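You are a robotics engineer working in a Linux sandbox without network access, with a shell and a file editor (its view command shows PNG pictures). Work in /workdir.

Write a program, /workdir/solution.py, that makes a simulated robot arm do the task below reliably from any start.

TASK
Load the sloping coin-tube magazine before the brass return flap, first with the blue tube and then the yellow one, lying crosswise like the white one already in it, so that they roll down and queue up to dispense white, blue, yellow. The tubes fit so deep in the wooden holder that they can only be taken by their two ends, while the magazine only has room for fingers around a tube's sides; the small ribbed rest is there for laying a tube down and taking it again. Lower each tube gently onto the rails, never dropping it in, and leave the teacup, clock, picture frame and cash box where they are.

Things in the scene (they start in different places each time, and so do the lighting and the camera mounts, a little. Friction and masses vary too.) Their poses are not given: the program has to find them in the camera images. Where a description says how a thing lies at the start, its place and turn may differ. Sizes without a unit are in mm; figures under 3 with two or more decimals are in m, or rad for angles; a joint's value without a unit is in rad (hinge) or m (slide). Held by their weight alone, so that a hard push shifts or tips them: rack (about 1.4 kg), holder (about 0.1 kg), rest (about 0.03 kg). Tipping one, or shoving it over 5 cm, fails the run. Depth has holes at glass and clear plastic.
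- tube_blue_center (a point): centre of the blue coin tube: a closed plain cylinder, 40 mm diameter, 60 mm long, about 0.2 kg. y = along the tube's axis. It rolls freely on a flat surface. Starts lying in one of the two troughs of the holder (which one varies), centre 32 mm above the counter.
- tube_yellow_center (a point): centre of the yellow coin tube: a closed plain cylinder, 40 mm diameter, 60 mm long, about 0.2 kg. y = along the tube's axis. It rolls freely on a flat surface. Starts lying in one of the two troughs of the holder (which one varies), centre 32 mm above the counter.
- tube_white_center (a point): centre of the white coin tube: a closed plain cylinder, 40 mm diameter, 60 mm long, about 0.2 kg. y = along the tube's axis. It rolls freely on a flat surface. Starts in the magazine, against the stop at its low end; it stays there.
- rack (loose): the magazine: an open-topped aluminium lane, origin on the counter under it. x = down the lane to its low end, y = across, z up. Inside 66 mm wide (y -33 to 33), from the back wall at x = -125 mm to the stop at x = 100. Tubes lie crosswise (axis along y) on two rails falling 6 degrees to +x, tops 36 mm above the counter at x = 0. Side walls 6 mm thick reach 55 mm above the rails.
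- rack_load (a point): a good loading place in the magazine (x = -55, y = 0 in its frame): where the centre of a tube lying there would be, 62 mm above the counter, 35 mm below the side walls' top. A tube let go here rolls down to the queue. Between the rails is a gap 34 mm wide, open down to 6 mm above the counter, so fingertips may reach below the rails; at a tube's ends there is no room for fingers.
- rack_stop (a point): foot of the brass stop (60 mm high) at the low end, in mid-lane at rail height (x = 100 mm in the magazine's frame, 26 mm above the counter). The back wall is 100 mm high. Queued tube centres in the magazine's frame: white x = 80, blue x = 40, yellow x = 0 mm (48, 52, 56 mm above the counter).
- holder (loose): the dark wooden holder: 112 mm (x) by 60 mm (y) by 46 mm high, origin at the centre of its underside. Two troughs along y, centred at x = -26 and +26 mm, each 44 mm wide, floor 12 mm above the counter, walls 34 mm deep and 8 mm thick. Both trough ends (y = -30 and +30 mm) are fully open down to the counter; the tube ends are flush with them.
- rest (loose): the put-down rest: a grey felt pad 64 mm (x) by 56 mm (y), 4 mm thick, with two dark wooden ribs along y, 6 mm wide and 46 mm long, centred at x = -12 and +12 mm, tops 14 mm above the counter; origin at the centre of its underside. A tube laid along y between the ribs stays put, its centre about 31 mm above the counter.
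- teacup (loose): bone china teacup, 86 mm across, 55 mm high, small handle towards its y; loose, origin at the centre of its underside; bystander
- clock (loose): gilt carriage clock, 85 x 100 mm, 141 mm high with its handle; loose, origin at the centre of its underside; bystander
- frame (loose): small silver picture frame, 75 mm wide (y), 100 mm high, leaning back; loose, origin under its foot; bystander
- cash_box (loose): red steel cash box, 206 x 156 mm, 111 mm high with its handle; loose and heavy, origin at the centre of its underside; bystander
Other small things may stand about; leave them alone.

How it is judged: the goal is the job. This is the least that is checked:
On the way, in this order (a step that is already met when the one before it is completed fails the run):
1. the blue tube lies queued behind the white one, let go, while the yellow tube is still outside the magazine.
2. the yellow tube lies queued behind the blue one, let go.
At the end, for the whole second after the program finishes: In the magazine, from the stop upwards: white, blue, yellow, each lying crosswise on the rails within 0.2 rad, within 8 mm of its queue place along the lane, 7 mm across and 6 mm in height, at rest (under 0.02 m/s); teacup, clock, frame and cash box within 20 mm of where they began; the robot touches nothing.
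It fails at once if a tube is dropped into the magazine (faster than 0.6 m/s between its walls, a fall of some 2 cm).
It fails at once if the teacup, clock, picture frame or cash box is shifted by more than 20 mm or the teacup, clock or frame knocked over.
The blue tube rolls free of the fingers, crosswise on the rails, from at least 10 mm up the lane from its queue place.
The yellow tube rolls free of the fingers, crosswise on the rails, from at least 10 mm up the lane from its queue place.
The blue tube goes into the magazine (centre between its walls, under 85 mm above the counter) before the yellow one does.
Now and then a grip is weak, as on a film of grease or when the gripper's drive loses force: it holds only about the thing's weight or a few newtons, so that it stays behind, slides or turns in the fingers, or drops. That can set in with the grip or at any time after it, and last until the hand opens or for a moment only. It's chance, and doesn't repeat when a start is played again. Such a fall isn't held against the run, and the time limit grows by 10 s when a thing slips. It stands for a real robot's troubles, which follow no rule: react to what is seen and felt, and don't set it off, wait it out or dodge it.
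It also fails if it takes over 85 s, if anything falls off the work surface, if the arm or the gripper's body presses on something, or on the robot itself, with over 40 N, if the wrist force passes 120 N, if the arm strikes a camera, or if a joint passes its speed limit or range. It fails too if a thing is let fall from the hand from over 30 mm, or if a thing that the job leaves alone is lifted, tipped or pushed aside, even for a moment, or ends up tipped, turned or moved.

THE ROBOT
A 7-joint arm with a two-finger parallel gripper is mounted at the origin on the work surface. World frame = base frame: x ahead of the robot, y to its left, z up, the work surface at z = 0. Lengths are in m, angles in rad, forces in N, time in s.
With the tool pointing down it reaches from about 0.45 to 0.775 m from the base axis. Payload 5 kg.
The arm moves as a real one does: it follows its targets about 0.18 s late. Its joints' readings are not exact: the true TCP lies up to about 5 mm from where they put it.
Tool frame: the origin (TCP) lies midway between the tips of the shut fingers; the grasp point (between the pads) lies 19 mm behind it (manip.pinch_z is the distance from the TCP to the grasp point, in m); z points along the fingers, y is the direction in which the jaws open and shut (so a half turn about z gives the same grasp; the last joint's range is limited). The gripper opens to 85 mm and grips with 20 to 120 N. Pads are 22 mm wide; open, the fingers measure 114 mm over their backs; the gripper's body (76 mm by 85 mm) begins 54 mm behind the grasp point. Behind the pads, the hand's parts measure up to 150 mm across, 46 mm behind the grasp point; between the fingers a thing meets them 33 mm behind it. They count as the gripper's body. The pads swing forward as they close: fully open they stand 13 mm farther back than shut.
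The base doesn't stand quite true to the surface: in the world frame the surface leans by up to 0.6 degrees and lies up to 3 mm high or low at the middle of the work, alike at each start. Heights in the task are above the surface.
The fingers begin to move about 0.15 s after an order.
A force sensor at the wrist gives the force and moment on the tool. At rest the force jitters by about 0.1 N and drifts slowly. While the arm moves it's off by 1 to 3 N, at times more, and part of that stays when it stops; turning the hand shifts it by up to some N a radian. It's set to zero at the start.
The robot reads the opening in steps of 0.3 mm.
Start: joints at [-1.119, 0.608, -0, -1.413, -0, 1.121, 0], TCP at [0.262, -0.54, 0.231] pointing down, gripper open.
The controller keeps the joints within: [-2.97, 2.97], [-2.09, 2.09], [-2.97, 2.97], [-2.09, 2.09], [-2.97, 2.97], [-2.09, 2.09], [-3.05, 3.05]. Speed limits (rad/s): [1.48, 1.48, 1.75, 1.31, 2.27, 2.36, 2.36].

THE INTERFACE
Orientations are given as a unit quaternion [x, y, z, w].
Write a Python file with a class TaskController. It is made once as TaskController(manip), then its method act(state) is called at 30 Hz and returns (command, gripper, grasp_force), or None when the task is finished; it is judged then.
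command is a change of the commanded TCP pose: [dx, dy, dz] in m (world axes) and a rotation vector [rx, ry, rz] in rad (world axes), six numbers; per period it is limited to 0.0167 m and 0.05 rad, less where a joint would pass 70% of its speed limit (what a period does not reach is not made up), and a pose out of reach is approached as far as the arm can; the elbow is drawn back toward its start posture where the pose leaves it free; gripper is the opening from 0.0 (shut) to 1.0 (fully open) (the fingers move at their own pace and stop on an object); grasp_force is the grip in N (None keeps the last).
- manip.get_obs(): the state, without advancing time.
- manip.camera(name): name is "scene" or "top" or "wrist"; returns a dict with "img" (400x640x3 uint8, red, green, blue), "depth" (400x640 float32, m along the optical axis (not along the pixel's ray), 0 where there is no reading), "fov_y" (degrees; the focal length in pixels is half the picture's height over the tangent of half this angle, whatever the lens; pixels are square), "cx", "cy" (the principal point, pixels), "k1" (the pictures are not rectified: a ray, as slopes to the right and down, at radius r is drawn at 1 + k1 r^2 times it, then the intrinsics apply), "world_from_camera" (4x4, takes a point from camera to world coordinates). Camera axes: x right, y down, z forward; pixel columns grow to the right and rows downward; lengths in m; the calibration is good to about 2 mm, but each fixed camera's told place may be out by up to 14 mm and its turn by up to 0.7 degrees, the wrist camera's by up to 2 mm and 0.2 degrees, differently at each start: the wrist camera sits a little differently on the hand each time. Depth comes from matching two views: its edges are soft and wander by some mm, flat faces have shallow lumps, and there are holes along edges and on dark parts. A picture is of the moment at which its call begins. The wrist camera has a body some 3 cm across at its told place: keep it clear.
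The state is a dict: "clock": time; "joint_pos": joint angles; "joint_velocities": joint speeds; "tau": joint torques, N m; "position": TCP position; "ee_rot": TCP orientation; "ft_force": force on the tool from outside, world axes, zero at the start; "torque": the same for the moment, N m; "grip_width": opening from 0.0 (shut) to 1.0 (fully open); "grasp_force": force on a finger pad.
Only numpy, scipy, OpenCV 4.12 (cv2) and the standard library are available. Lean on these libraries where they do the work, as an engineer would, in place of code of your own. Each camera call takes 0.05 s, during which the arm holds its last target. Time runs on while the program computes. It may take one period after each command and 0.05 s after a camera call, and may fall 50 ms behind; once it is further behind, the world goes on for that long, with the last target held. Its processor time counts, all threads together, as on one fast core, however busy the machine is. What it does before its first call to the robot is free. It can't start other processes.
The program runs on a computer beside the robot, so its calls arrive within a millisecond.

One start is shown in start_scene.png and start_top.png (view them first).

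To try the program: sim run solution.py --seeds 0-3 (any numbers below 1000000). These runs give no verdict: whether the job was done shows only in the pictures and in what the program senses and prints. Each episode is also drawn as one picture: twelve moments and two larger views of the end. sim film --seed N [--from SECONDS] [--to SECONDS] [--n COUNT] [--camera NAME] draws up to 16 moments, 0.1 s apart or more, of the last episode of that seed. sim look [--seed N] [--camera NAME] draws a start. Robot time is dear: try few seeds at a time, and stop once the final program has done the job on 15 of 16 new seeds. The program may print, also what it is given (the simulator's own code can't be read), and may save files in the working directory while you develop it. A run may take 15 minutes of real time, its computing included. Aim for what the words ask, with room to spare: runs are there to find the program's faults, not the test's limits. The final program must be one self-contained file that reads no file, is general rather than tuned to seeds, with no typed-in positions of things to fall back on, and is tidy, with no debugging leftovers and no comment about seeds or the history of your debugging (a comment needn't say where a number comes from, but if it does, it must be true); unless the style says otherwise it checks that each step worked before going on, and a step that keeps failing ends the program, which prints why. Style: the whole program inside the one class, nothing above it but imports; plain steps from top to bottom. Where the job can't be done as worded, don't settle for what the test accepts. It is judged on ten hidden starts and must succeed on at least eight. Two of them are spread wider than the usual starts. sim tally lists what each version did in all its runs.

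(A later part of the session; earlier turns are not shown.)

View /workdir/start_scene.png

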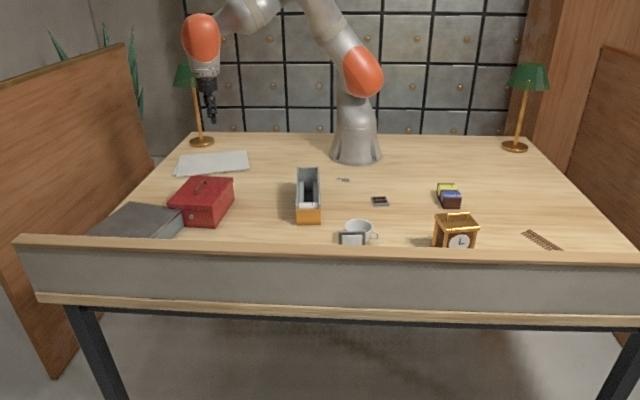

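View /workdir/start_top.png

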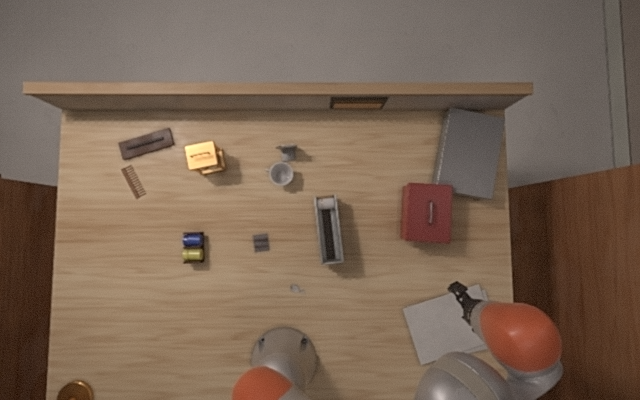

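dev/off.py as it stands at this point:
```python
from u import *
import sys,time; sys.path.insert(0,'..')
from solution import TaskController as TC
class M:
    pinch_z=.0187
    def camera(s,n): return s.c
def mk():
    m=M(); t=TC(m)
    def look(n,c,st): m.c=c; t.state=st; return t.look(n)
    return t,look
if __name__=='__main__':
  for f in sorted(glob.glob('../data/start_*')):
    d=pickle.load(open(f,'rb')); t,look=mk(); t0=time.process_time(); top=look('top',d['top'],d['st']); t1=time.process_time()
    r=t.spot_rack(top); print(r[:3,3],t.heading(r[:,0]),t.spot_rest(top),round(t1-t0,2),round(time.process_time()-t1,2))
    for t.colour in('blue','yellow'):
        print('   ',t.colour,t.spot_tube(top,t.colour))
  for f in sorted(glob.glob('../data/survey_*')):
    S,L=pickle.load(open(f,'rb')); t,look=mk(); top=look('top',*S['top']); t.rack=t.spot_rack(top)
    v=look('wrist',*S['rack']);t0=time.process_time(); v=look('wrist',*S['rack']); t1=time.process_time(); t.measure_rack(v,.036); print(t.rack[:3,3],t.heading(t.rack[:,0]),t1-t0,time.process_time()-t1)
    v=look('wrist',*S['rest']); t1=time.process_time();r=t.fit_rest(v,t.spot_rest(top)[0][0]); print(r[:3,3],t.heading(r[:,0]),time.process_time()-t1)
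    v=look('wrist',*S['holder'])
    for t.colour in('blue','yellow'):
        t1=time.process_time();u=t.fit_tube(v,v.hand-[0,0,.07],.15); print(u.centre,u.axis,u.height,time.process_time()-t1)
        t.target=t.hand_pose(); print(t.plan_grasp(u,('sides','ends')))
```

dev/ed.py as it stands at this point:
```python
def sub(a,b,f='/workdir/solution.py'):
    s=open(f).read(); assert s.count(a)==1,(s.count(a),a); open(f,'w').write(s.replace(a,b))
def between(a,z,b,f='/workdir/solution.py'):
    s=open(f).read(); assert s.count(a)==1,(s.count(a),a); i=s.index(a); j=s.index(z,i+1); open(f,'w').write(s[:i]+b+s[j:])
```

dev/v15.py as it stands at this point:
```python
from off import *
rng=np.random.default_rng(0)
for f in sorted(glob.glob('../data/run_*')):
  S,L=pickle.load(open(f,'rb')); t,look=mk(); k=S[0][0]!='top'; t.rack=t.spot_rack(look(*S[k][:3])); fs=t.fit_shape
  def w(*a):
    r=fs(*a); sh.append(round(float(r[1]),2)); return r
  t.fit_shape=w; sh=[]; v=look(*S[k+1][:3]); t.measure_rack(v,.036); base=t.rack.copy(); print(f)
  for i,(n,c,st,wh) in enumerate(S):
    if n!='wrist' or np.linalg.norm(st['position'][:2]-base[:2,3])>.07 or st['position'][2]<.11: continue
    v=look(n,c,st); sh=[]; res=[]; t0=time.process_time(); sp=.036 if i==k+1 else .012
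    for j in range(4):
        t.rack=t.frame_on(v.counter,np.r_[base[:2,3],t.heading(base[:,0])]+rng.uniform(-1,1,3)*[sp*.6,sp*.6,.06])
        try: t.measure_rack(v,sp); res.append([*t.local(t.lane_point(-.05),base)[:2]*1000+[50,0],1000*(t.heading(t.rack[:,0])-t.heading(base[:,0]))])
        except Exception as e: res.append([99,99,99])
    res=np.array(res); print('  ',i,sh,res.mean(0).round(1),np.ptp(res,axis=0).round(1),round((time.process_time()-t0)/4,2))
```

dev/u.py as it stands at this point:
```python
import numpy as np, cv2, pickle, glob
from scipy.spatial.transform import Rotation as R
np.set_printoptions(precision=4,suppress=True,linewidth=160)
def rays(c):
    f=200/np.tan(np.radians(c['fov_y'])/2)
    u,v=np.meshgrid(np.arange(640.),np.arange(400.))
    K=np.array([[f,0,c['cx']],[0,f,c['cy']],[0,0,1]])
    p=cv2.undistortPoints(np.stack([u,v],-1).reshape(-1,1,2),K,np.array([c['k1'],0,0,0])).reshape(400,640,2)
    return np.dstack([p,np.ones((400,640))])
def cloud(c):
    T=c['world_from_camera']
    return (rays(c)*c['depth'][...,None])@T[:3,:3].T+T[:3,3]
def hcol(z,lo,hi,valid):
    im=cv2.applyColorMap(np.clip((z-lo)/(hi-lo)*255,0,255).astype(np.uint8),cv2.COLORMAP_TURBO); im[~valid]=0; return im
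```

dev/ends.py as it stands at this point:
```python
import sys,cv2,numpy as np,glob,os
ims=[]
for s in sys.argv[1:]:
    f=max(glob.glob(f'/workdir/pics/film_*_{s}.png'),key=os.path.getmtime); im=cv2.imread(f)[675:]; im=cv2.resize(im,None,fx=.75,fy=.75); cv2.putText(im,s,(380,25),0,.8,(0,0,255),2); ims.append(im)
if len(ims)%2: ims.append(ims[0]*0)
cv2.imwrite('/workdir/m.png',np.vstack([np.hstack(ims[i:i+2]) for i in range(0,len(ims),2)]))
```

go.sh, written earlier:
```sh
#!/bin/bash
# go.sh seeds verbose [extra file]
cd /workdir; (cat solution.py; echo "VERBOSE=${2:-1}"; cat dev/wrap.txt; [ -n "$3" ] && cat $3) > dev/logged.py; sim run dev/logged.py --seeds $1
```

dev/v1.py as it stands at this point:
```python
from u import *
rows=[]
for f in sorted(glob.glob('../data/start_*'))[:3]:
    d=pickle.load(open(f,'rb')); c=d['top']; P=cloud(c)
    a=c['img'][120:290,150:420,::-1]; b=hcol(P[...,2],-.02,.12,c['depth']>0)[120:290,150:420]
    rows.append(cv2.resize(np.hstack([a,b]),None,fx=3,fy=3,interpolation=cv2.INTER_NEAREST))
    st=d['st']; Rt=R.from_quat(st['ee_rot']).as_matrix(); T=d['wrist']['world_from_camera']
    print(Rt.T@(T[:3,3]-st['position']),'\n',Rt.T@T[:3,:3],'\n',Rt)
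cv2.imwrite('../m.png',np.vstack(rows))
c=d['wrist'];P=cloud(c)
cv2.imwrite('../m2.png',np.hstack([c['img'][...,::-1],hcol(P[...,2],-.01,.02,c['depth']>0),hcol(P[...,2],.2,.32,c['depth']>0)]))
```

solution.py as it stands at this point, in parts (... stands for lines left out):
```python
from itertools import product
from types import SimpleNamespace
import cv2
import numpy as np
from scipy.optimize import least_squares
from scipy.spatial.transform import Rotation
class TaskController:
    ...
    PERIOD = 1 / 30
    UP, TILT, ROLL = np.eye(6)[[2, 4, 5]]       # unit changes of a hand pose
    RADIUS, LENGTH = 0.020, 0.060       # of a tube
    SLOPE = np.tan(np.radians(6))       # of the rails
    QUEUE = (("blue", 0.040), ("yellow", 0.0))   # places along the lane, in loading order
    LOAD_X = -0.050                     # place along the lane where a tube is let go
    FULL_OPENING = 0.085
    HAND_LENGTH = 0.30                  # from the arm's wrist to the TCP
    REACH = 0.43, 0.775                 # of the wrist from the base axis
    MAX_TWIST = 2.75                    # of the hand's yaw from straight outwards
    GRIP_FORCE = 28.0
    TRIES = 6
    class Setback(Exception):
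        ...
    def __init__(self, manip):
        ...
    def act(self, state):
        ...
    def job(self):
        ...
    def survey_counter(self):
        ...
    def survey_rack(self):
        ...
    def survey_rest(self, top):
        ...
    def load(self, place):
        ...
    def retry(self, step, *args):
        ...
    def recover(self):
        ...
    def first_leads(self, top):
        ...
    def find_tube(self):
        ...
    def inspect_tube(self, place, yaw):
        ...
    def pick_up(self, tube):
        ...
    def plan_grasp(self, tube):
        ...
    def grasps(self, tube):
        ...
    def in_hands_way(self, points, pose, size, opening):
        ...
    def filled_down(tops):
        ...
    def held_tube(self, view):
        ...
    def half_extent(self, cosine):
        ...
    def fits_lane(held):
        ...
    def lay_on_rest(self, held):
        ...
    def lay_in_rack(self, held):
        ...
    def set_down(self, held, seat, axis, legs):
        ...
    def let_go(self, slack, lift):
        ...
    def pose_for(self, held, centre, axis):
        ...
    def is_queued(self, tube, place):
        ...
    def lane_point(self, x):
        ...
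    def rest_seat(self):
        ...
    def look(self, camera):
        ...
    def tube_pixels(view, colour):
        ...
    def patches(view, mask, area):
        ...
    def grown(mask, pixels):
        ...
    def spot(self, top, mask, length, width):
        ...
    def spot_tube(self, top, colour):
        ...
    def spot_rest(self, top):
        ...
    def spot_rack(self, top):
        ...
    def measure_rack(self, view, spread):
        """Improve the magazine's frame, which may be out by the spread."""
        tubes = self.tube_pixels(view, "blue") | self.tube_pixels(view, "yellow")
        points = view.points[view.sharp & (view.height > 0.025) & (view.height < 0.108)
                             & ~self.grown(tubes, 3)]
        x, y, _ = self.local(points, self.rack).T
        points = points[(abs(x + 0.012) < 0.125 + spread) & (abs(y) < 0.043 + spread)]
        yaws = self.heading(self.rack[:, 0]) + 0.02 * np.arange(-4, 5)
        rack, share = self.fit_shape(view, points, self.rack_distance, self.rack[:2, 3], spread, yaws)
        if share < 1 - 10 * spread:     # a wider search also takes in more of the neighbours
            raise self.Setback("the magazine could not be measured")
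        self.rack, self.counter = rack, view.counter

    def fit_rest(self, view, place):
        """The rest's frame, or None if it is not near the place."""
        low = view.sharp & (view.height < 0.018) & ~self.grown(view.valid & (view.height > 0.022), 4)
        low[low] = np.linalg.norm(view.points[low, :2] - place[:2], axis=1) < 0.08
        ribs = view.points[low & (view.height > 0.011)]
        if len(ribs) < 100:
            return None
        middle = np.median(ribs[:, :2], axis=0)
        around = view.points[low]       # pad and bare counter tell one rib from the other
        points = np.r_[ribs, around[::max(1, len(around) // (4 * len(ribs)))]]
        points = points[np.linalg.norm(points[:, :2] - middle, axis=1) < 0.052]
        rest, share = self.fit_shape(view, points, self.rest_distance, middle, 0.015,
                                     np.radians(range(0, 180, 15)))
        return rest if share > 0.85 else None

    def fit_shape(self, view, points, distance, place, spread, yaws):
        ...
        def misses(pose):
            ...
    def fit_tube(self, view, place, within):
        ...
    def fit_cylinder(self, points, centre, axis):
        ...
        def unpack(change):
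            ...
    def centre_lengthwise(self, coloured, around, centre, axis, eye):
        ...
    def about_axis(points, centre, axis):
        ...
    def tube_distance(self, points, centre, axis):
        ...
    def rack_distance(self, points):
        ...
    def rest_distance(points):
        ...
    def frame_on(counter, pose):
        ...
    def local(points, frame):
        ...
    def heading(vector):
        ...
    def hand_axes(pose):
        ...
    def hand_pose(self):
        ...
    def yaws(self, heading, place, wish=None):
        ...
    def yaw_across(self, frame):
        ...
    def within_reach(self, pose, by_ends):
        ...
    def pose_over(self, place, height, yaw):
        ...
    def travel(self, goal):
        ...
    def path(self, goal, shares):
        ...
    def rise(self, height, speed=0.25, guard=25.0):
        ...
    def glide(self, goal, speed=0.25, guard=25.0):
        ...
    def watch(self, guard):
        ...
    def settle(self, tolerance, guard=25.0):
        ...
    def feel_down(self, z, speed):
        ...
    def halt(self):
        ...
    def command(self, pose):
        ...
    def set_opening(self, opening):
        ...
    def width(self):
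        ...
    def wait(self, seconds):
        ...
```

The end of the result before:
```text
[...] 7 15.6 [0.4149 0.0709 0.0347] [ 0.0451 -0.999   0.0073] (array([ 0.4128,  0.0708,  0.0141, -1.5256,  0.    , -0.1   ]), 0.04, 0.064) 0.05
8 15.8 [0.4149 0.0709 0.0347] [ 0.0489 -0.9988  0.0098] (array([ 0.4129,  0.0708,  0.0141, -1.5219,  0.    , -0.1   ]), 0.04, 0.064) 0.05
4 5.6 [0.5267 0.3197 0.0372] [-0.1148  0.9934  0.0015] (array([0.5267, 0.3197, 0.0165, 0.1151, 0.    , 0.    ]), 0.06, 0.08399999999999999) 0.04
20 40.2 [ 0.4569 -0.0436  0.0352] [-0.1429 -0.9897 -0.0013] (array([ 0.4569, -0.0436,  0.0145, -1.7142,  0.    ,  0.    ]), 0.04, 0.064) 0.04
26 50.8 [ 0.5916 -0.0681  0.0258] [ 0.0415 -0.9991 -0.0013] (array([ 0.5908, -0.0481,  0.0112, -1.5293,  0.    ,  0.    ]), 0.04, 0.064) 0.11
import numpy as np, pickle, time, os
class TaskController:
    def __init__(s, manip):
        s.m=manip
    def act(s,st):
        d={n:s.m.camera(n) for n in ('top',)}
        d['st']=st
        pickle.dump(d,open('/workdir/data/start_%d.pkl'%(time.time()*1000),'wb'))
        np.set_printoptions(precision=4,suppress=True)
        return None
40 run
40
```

```bash
cd /workdir/dev; cat > v16.py <<'E'
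from off import *
ims=[]
for k,f in enumerate(sorted(glob.glob('../data/start_*'))):
    d=pickle.load(open(f,'rb')); t,look=mk(); top=look('top',d['top'],d['st'])
    ims.append(d['top']['img'][120:310,130:460,::-1].copy()); cv2.putText(ims[-1],str(k),(3,15),0,.5,(0,0,255),1)
    try: t.rack=r=t.spot_rack(top)
    except Exception as e: print(k,e); continue
    rs=t.spot_rest(top); b=t.spot_tube(top,'blue'); y=t.spot_tube(top,'yellow')
    rad=lambda L:[round(float(np.hypot(*p[:2])),3) for p,_ in L]
    tall=top.points[top.valid&(top.height>.04)&(top.height<.18)]
    near=np.sort(np.linalg.norm(tall[:,:2]-rs[0][0][:2],axis=1))[3] if rs else -1
    print(k,'rack',r[:2,3].round(2),round(t.heading(r[:,0]),2),'load r %.2f'%np.hypot(*t.lane_point(-.05)[:2]),'rest',rad(rs),'gap %.3f'%near,'blue',rad(b),'yellow',rad(y),'apart %.3f'%(np.linalg.norm(b[0][0]-y[0][0]) if b and y else -1))
cv2.imwrite('../m.png',np.vstack([np.hstack(ims[i:i+5]) for i in range(0,40,5)]))
E
OMP_NUM_THREADS=1 python3 v16.py
```

View /workdir/m.png

```text
0 rack [ 0.61 -0.17] 0.09 load r 0.58 rest [0.465, 0.791] gap 0.117 blue [0.578] yellow [0.633] apart 0.056
1 rack [ 0.58 -0.18] -0.17 load r 0.56 rest [0.505, 0.796] gap 0.082 blue [0.523] yellow [0.576] apart 0.055
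2 rack [ 0.57 -0.23] 0.09 load r 0.57 rest [0.521, 0.799] gap 0.134 blue [0.613] yellow [0.569] apart 0.053
3 rack [ 0.57 -0.16] -0.17 load r 0.54 rest [0.418, 0.778] gap 0.121 blue [0.622] yellow [0.645] apart 0.055
4 rack [ 0.52 -0.3 ] -0.17 load r 0.55 rest [0.47] gap 0.213 blue [0.631] yellow [0.675] apart 0.053
5 rack [ 0.6 -0.2] -0.09 load r 0.59 rest [0.527, 0.726] gap 0.083 blue [0.621] yellow [0.569] apart 0.052
6 rack [ 0.5  -0.23] 0.09 load r 0.50 rest [0.42, 0.787] gap 0.115 blue [0.547] yellow [0.493] apart 0.055
7 rack [ 0.56 -0.31] -0.17 load r 0.60 rest [0.486, 0.795] gap 0.192 blue [0.561] yellow [0.607] apart 0.055
8 rack [ 0.6  -0.17] -0.26 load r 0.57 rest [0.467, 0.783] gap 0.148 blue [0.533] yellow [0.584] apart 0.054
9 rack [ 0.61 -0.17] 0.0 load r 0.58 rest [0.463, 0.829] gap 0.160 blue [0.529] yellow [0.475] apart 0.054
10 rack [ 0.52 -0.15] 0.09 load r 0.49 rest [0.441, 0.765] gap 0.109 blue [0.548] yellow [0.602] apart 0.055
11 rack [ 0.53 -0.33] 0.09 load r 0.58 rest [0.476, 0.783] gap 0.147 blue [0.521] yellow [0.474] apart 0.056
12 rack [ 0.46 -0.29] 0.17 load r 0.51 rest [0.442, 0.767, 0.762] gap 0.153 blue [0.529] yellow [0.477] apart 0.053
13 rack [ 0.56 -0.13] -0.09 load r 0.53 rest [0.414, 0.762] gap 0.166 blue [0.511] yellow [0.465] apart 0.055
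14 rack [ 0.6  -0.16] 0.26 load r 0.58 rest [0.42, 0.724] gap 0.079 blue [0.503] yellow [0.457] apart 0.055
15 rack [ 0.61 -0.18] 0.17 load r 0.59 rest [0.461, 0.759] gap 0.143 blue [0.626] yellow [0.576] apart 0.054
16 rack [ 0.62 -0.12] 0.09 load r 0.58 rest [0.495, 0.79] gap 0.089 blue [0.498] yellow [0.458] apart 0.056
17 rack [ 0.58 -0.23] 0.09 load r 0.58 rest [0.477, 0.768] gap 0.088 blue [0.533] yellow [0.571] apart 0.054
18 rack [ 0.6  -0.11] 0.09 load r 0.56 rest [0.44, 0.75, 0.747] gap 0.167 blue [0.612] yellow [0.562] apart 0.054
19 rack [ 0.49 -0.38] 0.26 load r 0.58 rest [0.416, 0.762] gap 0.155 blue [0.562] yellow [0.513] apart 0.055
20 rack [ 0.55 -0.21] 0.09 load r 0.55 rest [0.425, 0.73] gap 0.107 blue [0.507] yellow [0.454] apart 0.054
21 rack [ 0.53 -0.26] 0.26 load r 0.56 rest [0.453, 0.793] gap 0.100 blue [0.523] yellow [0.487] apart 0.055
22 rack [ 0.55 -0.17] 0.26 load r 0.53 rest [0.436, 0.826] gap 0.141 blue [0.602] yellow [0.551] apart 0.055
23 rack [ 0.61 -0.2 ] -0.09 load r 0.59 rest [0.428, 0.832] gap 0.129 blue [0.509] yellow [0.455] apart 0.054
24 rack [ 0.56 -0.22] -0.26 load r 0.55 rest [0.488] gap 0.093 blue [0.429] yellow [0.484] apart 0.055
25 rack [ 0.53 -0.34] -0.17 load r 0.58 rest [0.433, 0.805] gap 0.174 blue [0.554] yellow [0.587] apart 0.054
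26 rack [ 0.61 -0.14] 0.17 load r 0.58 rest [0.553, 0.838] gap 0.079 blue [0.577] yellow [0.617] apart 0.053
27 rack [ 0.53 -0.3 ] -0.09 load r 0.56 rest [0.483, 0.757] gap 0.074 blue [0.544] yellow [0.493] apart 0.054
28 rack [ 0.53 -0.23] -0.09 load r 0.53 rest [0.446, 0.757] gap 0.132 blue [0.431] yellow [0.48] apart 0.055
29 rack [ 0.55 -0.08] -0.09 load r 0.51 rest [0.453, 0.794] gap 0.096 blue [0.54] yellow [0.507] apart 0.055
30 rack [ 0.55 -0.32] 0.26 load r 0.60 rest [0.428, 0.789] gap 0.176 blue [0.485] yellow [0.531] apart 0.055
31 rack [ 0.58 -0.22] -0.09 load r 0.57 rest [0.532, 0.826] gap 0.107 blue [0.64] yellow [0.692] apart 0.055
32 rack [ 0.59 -0.14] -0.0 load r 0.56 rest [0.456, 0.772] gap 0.151 blue [0.573] yellow [0.529] apart 0.053
33 rack [ 0.57 -0.12] -0.17 load r 0.53 rest [0.462, 0.751] gap 0.096 blue [0.55] yellow [0.595] apart 0.055
34 rack [ 0.55 -0.26] -0.17 load r 0.56 rest [0.432, 0.825] gap 0.164 blue [0.527] yellow [0.581] apart 0.055
35 rack [ 0.51 -0.29] -0.26 load r 0.54 rest [0.432, 0.802] gap 0.168 blue [0.59] yellow [0.545] apart 0.053
36 rack [ 0.5  -0.25] 0.17 load r 0.52 rest [0.45, 0.822] gap 0.229 blue [0.532] yellow [0.498] apart 0.057
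37 rack [ 0.56 -0.17] 0.17 load r 0.54 rest [0.433, 0.955, 0.783] gap 0.196 blue [0.535] yellow [0.514] apart 0.056
38 rack [ 0.52 -0.3 ] 0.09 load r 0.56 rest [0.448, 0.735, 0.886] gap 0.200 blue [0.509] yellow [0.552] apart 0.055
39 rack [ 0.56 -0.31] -0.09 load r 0.59 rest [0.462, 0.794] gap 0.171 blue [0.658] yellow [0.696] apart 0.055
```

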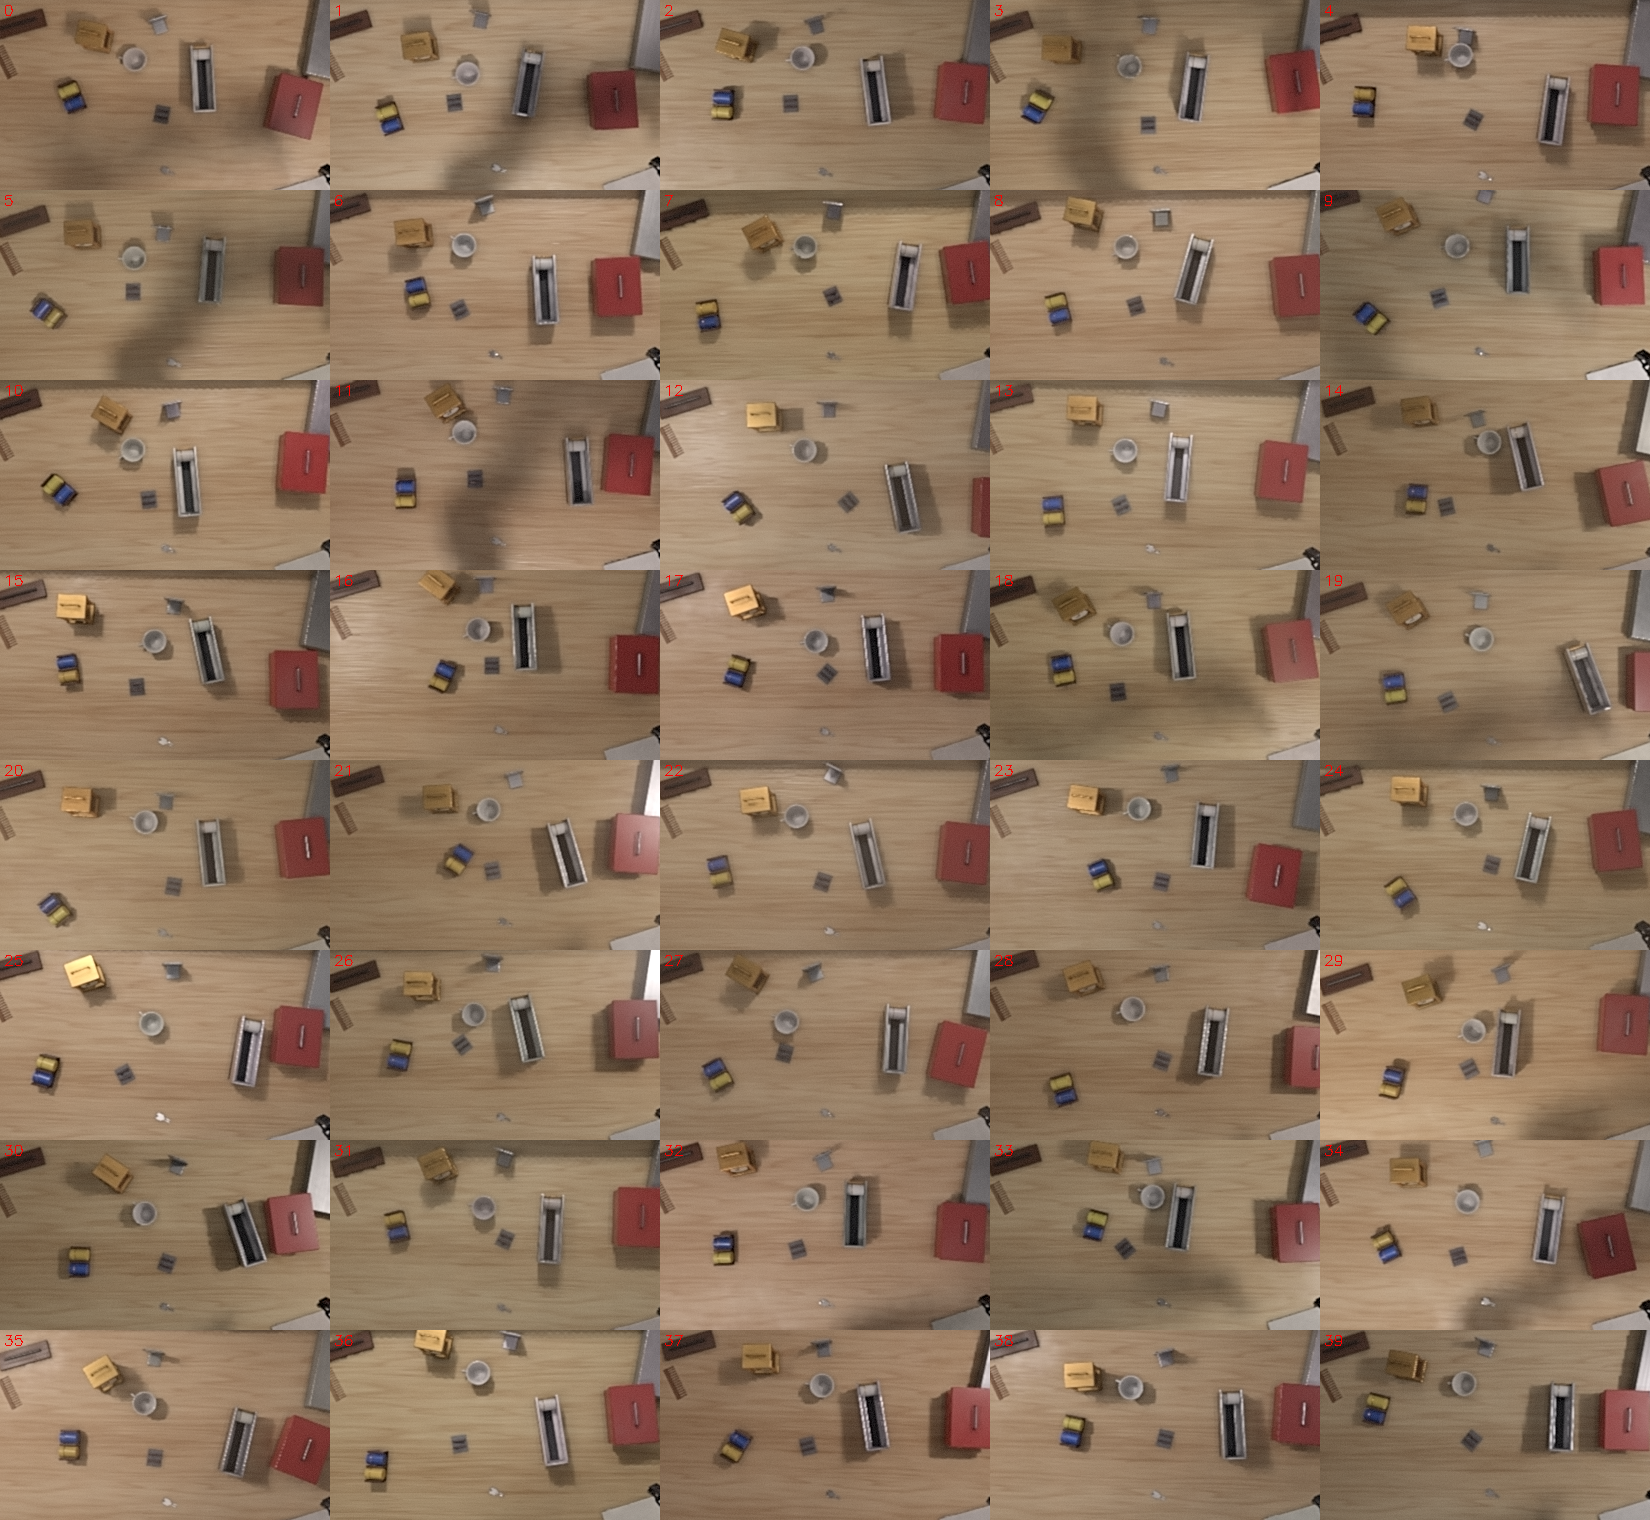

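```bash
cd /workdir/dev; python3 - <<'E'
from ed import *
between('''        x, y, _ = self.local(points, self.rack).T''','''    def fit_rest''','''
        def over(frame, margin):
            x, y, _ = self.local(points, frame).T
            return points[(abs(x + 0.012) < 0.119 + margin) & (abs(y) < 0.039 + margin)]

        yaws = self.heading(self.rack[:, 0]) + 0.02 * np.arange(-4, 5)
        rack, share = self.fit_shape(view, over(self.rack, spread + 0.004), self.rack_distance,
                                     self.rack[:2, 3], spread, yaws)
        if share < 0.4:
            raise self.Setback("the magazine is not where it was")
        misses = self.rack_distance(self.local(over(rack, 0.006), rack))    # leaves out neighbours
        if np.mean(abs(misses) < 0.002) < 0.9:
            raise self.Setback("the magazine could not be measured")
        self.rack, self.counter = rack, view.counter

''')
E
OMP_NUM_THREADS=1 python3 v15.py 2>&1 | awk '/\[/{print}' | grep -c '99\. '; OMP_NUM_THREADS=1 python3 v15.py 2>&1 | tail -8
cd ..; for s in $(seq 209 239); do echo $s $(sim look --seed $s --camera top | awk '{print $2}'); done > dev/looks.txt
cd dev; python3 - <<'E'
from u import *
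L=[(l.split()[0],cv2.imread(l.split()[1])[...,::-1].astype(float)) for l in open('looks.txt')]
fs=sorted(glob.glob('../data/start_*'))
for k in (14,19,25,26,27,30,33,39):
    im=pickle.load(open(fs[k],'rb'))['top']['img']; e=sorted((round(abs(a-im).mean(),1),s) for s,a in L); print(k,e[:2])
E
```

```text
0
   26 [1.0, 1.0, 1.0, 1.0] [ 0.8 -0.8  4.4] [0. 0. 0.] 0.04
   33 [1.0, 1.0, 1.0, 1.0] [ 2.4 -1.5  3.9] [0. 0. 0.] 0.03
   34 [1.0, 1.0, 1.0, 1.0] [ 2.6 -1.7  3.3] [0. 0. 0.] 0.03
   35 [1.0, 1.0, 1.0, 1.0] [ 2.6 -1.7  3.3] [0. 0. 0.] 0.03
../data/run_220221172
   1 [1.0, 1.0, 1.0, 1.0] [-0.  0. -0.] [0. 0. 0.] 0.08
../data/run_220221225
   1 [1.0, 1.0, 1.0, 1.0] [-0. -0. -0.] [0. 0. 0.] 0.09
14 [(np.float64(0.0), '214'), (np.float64(14.1), '239')]
19 [(np.float64(0.0), '219'), (np.float64(15.3), '217')]
25 [(np.float64(0.0), '225'), (np.float64(13.1), '213')]
26 [(np.float64(0.0), '226'), (np.float64(13.9), '220')]
27 [(np.float64(0.0), '227'), (np.float64(13.9), '231')]
30 [(np.float64(0.0), '230'), (np.float64(14.0), '239')]
33 [(np.float64(0.0), '232'), (np.float64(12.2), '217')]
39 [(np.float64(0.0), '239'), (np.float64(12.8), '228')]
```

```bash
cd /workdir/dev; rm -f ../data/run_216* ../data/run_217*; ./go.sh 111,214,227,230,239 1 | grep -v 'drawn\|felt True above end 3\|held \[' | cut -c1-170; python3 ends.py 111 214 227 230 239
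```

View /workdir/m.png

```text
seed 111: ran (53.39 s, 0.21 s of it while the program computed)
  peaks (forces smoothed over 0.04 s; joint_speed as a share of its limit): {'wrist_N': 12.89, 'joint_speed': 0.51}
  printed:
    /workdir/data/run_220917938
        2.0 rack_distance (array([ 0.4877, -0.2392,  0.0049]), np.float64(0.1)) 1.0
        4.3 rest_distance (array([0.4165, 0.0676, 0.0035]), np.float64(0.041)) 1.0
        5.8 grasp [0.4667 0.2953 0.0364] [-0.3949  0.9187 -0.0096] 0.0317 [0.4667 0.2953 0.0157 0.4059 0.     0.    ] 0.06 0.08399999999999999
       10.8 rest_distance (array([0.4161, 0.0688, 0.0036]), np.float64(0.051)) 1.0
       15.9 grasp [0.4147 0.0708 0.0346] [-0.0429  0.9991 -0.004 ] 0.0313 [ 0.4126  0.0707  0.014  -1.5279  0.     -0.1   ] 0.04 0.064
       21.3 rack_distance (array([ 0.488 , -0.2381,  0.0047]), np.float64(0.099)) 1.0
       27.7 rack_distance (array([ 0.4884, -0.239 ,  0.0051]), np.float64(0.1)) 1.0
       27.7 queued True [ 0.0009  3.2164 -0.514 ] [-0.0094  1.      0.0019]
       30.3 grasp [0.4188 0.2752 0.0356] [-0.3986  0.9171 -0.0033] 0.0317 [0.4188 0.2752 0.0149 0.41   0.     0.    ] 0.06 0.08399999999999999
       35.2 rest_distance (array([0.4147, 0.0683, 0.0036]), np.float64(0.05)) 1.0
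       40.3 grasp [0.4132 0.0711 0.0345] [ 0.044  -0.999  -0.0037] 0.0312 [ 0.4111  0.071   0.0139 -1.5268  0.     -0.1   ] 0.04 0.064
       45.7 rack_distance (array([ 0.4884, -0.238 ,  0.0047]), np.float64(0.099)) 1.0
       52.0 rack_distance (array([ 0.4885, -0.2387,  0.0049]), np.float64(0.1)) 0.99
       52.0 queued True [ 0.1702  0.8026 -0.6174] [ 0.0012  1.     -0.0021]
    Done: the tubes are queued white, blue, yellow.
seed 214: ran (52.19 s, 0.24 s of it while the program computed)
  peaks (forces smoothed over 0.04 s; joint_speed as a share of its limit): {'wrist_N': 9.27, 'joint_speed': 0.51}
  printed:
    /workdir/data/run_220917891
        2.5 rack_distance (array([ 0.6071, -0.1578,  0.0048]), np.float64(0.244)) 0.99
        4.8 rest_distance (array([0.4095, 0.1277, 0.0021]), np.float64(0.25)) 1.0
        6.0 grasp [0.4624 0.2314 0.0349] [ 0.0583  0.9983 -0.0044] 0.0319 [ 0.4624  0.2314  0.0142 -0.0583  0.      0.    ] 0.06 0.08399999999999999
       10.1 rest_distance (array([0.4093, 0.1282, 0.0022]), np.float64(0.251)) 1.0
       15.7 grasp [0.4067 0.1303 0.0334] [-0.2422  0.9702 -0.0077] 0.0315 [ 0.4047  0.1298  0.0128 -1.3261  0.     -0.1   ] 0.04 0.064
       21.3 rack_distance (array([ 0.6074, -0.1573,  0.0047]), np.float64(0.242)) 1.0
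       27.5 rack_distance (array([ 0.608 , -0.1578,  0.0053]), np.float64(0.242)) 1.0
       27.5 queued True [ 0.409   3.1838 -0.2593] [-0.0014  1.     -0.0042]
       29.5 grasp [0.4103 0.2348 0.0341] [-0.0613 -0.9981 -0.0012] 0.0318 [ 0.4103  0.2348  0.0134 -0.0614  0.      0.    ] 0.06 0.08399999999999999
       33.7 rest_distance (array([0.4077, 0.1272, 0.0022]), np.float64(0.24)) 1.0
       39.3 grasp [0.4051 0.1293 0.0333] [-0.2381  0.9712 -0.0012] 0.0313 [ 0.4031  0.1288  0.0127 -1.3304  0.     -0.1   ] 0.04 0.064
       44.9 rack_distance (array([ 0.6078, -0.1571,  0.0048]), np.float64(0.243)) 1.0
       50.8 rack_distance (array([ 0.6079, -0.1575,  0.005 ]), np.float64(0.243)) 1.0
       50.8 queued True [ 0.5923  2.969  -0.3205] [-0.0044  1.      0.0028]
    Done: the tubes are queued white, blue, yellow.
seed 227: ran (55.84 s, 0.33 s of it while the program computed)
  peaks (forces smoothed over 0.04 s; joint_speed as a share of its limit): {'wrist_N': 10.99, 'joint_speed': 0.55}
  printed:
    /workdir/data/run_220917881
        2.1 rack_distance (array([ 0.5414, -0.2973,  0.0049]), np.float64(-0.072)) 1.0
        4.8 rest_distance (array([0.4822, 0.1065, 0.0037]), np.float64(2.844)) 1.0
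        6.3 grasp [0.4296 0.3595 0.0353] [-0.4828  0.8757 -0.0074] 0.0317 [0.4296 0.3595 0.0146 0.5038 0.     0.    ] 0.06 0.08399999999999999
       11.6 rest_distance (array([0.4809, 0.1079, 0.0037]), np.float64(2.873)) 1.0
       16.7 grasp [0.4803 0.1108 0.0348] [-0.2691 -0.9631  0.0022] 0.0313 [ 0.4803  0.1108  0.0141 -1.8433  0.      0.    ] 0.04 0.064
       22.6 rack_distance (array([ 0.5416, -0.297 ,  0.0048]), np.float64(-0.073)) 1.0
       28.9 rack_distance (array([ 0.5418, -0.2978,  0.0052]), np.float64(-0.073)) 1.0
       28.9 queued True [ 0.2908  2.9911 -0.3734] [ 0.0053 -1.      0.0034]
       32.0 grasp [0.384  0.3345 0.0347] [-0.4909  0.8712 -0.0021] 0.0318 [0.384  0.3345 0.014  0.5131 0.     0.    ] 0.06 0.08399999999999999
       37.2 rest_distance (array([0.4791, 0.1089, 0.0036]), np.float64(2.876)) 1.0
       42.3 grasp [0.4786 0.1119 0.0347] [-0.2643 -0.9644 -0.0021] 0.0313 [ 0.4786  0.1119  0.014  -1.8383  0.      0.    ] 0.04 0.064
       48.2 rack_distance (array([ 0.5419, -0.297 ,  0.0048]), np.float64(-0.073)) 1.0
       54.4 rack_distance (array([ 0.542 , -0.2975,  0.005 ]), np.float64(-0.072)) 1.0
       54.4 queued True [ 0.4746  3.1217 -0.4324] [ 0.0021 -1.     -0.0007]
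    Done: the tubes are queued white, blue, yellow.
seed 230: ran (53.76 s, 0.31 s of it while the program computed)
  peaks (forces smoothed over 0.04 s; joint_speed as a share of its limit): {'wrist_N': 12.24, 'joint_speed': 0.62}
  printed:
    /workdir/data/run_220918148
        2.0 rack_distance (array([ 0.543 , -0.3239,  0.006 ]), np.float64(0.3)) 1.0
        3.7 rest_distance (array([ 0.4178, -0.0504,  0.0038]), np.float64(2.783)) 1.0
        5.3 grasp [0.4005 0.2696 0.0356] [ 0.0225  0.9997 -0.0067] 0.0318 [ 0.4005  0.2696  0.0149 -0.0225  0.      0.    ] 0.06 0.08399999999999999
       10.9 rest_distance (array([ 0.4184, -0.0483,  0.004 ]), np.float64(2.79)) 1.0
       15.9 grasp [ 0.4199 -0.0465  0.035 ] [-0.3528 -0.9357  0.0006] 0.0314 [ 0.418  -0.0457  0.0144 -1.9314  0.     -0.1   ] 0.04 0.064
       21.3 rack_distance (array([ 0.5433, -0.3234,  0.0058]), np.float64(0.298)) 1.0
       27.6 rack_distance (array([ 0.5435, -0.3239,  0.0063]), np.float64(0.296)) 1.0
       27.6 queued True [ 0.4101  3.1895 -0.3886] [-0.0009  1.     -0.0073]
       30.2 grasp [0.4527 0.2682 0.0363] [0.0207 0.9998 0.0018] 0.0318 [ 0.4527  0.2682  0.0156 -0.0207  0.      0.    ] 0.06 0.08399999999999999
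       35.8 rest_distance (array([ 0.4176, -0.0491,  0.004 ]), np.float64(2.79)) 1.0
       40.9 grasp [ 0.4188 -0.0476  0.0349] [-0.3474 -0.9377  0.0013] 0.0314 [ 0.4169 -0.0468  0.0143 -1.9256  0.     -0.1   ] 0.04 0.064
       46.3 rack_distance (array([ 0.5434, -0.3234,  0.0058]), np.float64(0.298)) 1.0
       52.3 rack_distance (array([ 0.5436, -0.3237,  0.0061]), np.float64(0.297)) 1.0
       52.3 queued True [ 0.627   1.6333 -0.4661] [ 0.0083  1.     -0.0016]
    Done: the tubes are queued white, blue, yellow.
seed 239: ran (55.88 s, 0.2 s of it while the program computed)
  peaks (forces smoothed over 0.04 s; joint_speed as a share of its limit): {'wrist_N': 11.39, 'joint_speed': 0.64}
  printed:
    /workdir/data/run_221017388
        1.9 rack_distance (array([ 0.5507, -0.2935,  0.0055]), np.float64(-0.049)) 1.0
        4.4 rest_distance (array([0.4514, 0.0258, 0.0039]), np.float64(2.456)) 1.0
        6.1 grasp [0.5418 0.3807 0.0376] [-0.23   -0.9732 -0.0006] 0.0319 [ 0.5418  0.3807  0.0169 -0.2321  0.      0.    ] 0.06 0.08399999999999999
       11.8 rest_distance (array([0.4513, 0.0279, 0.0039]), np.float64(2.451)) 1.0
       13.7 felt True above end 4.0 [-2.22   -0.0686 12.0234]
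       16.9 grasp [0.4525 0.0296 0.035 ] [-0.6348 -0.7727 -0.0007] 0.0315 [ 0.4525  0.0296  0.0143 -2.2586  0.      0.    ] 0.04 0.064
       22.4 rack_distance (array([ 0.551 , -0.2931,  0.0055]), np.float64(-0.05)) 1.0
       25.9 felt True above end 4.0 [-1.5507  1.1539 10.2027]
       28.5 rack_distance (array([ 0.5513, -0.2938,  0.0059]), np.float64(-0.05)) 1.0
       28.5 queued True [ 0.479   3.0064 -0.0833] [-0.0041  1.      0.0011]
       32.1 grasp [0.5924 0.3684 0.0383] [-0.2295 -0.9733 -0.005 ] 0.0318 [ 0.5924  0.3684  0.0176 -0.2316  0.      0.    ] 0.06 0.08399999999999999
       37.9 rest_distance (array([0.4508, 0.0291, 0.0039]), np.float64(2.464)) 1.0
       43.0 grasp [0.4522 0.0305 0.035 ] [-0.6255 -0.7801 -0.0093] 0.0314 [ 0.4522  0.0305  0.0143 -2.2466  0.      0.    ] 0.04 0.064
       48.5 rack_distance (array([ 0.5515, -0.2931,  0.0055]), np.float64(-0.049)) 1.0
       52.1 felt True above end 4.0 [-1.3178  0.9417 11.5923]
       54.5 rack_distance (array([ 0.5513, -0.2935,  0.0057]), np.float64(-0.05)) 1.0
       54.5 queued True [ 0.7817  3.1316 -0.2556] [-0.      1.      0.0023]
    Done: the tubes are queued white, blue, yellow.
5 run
```

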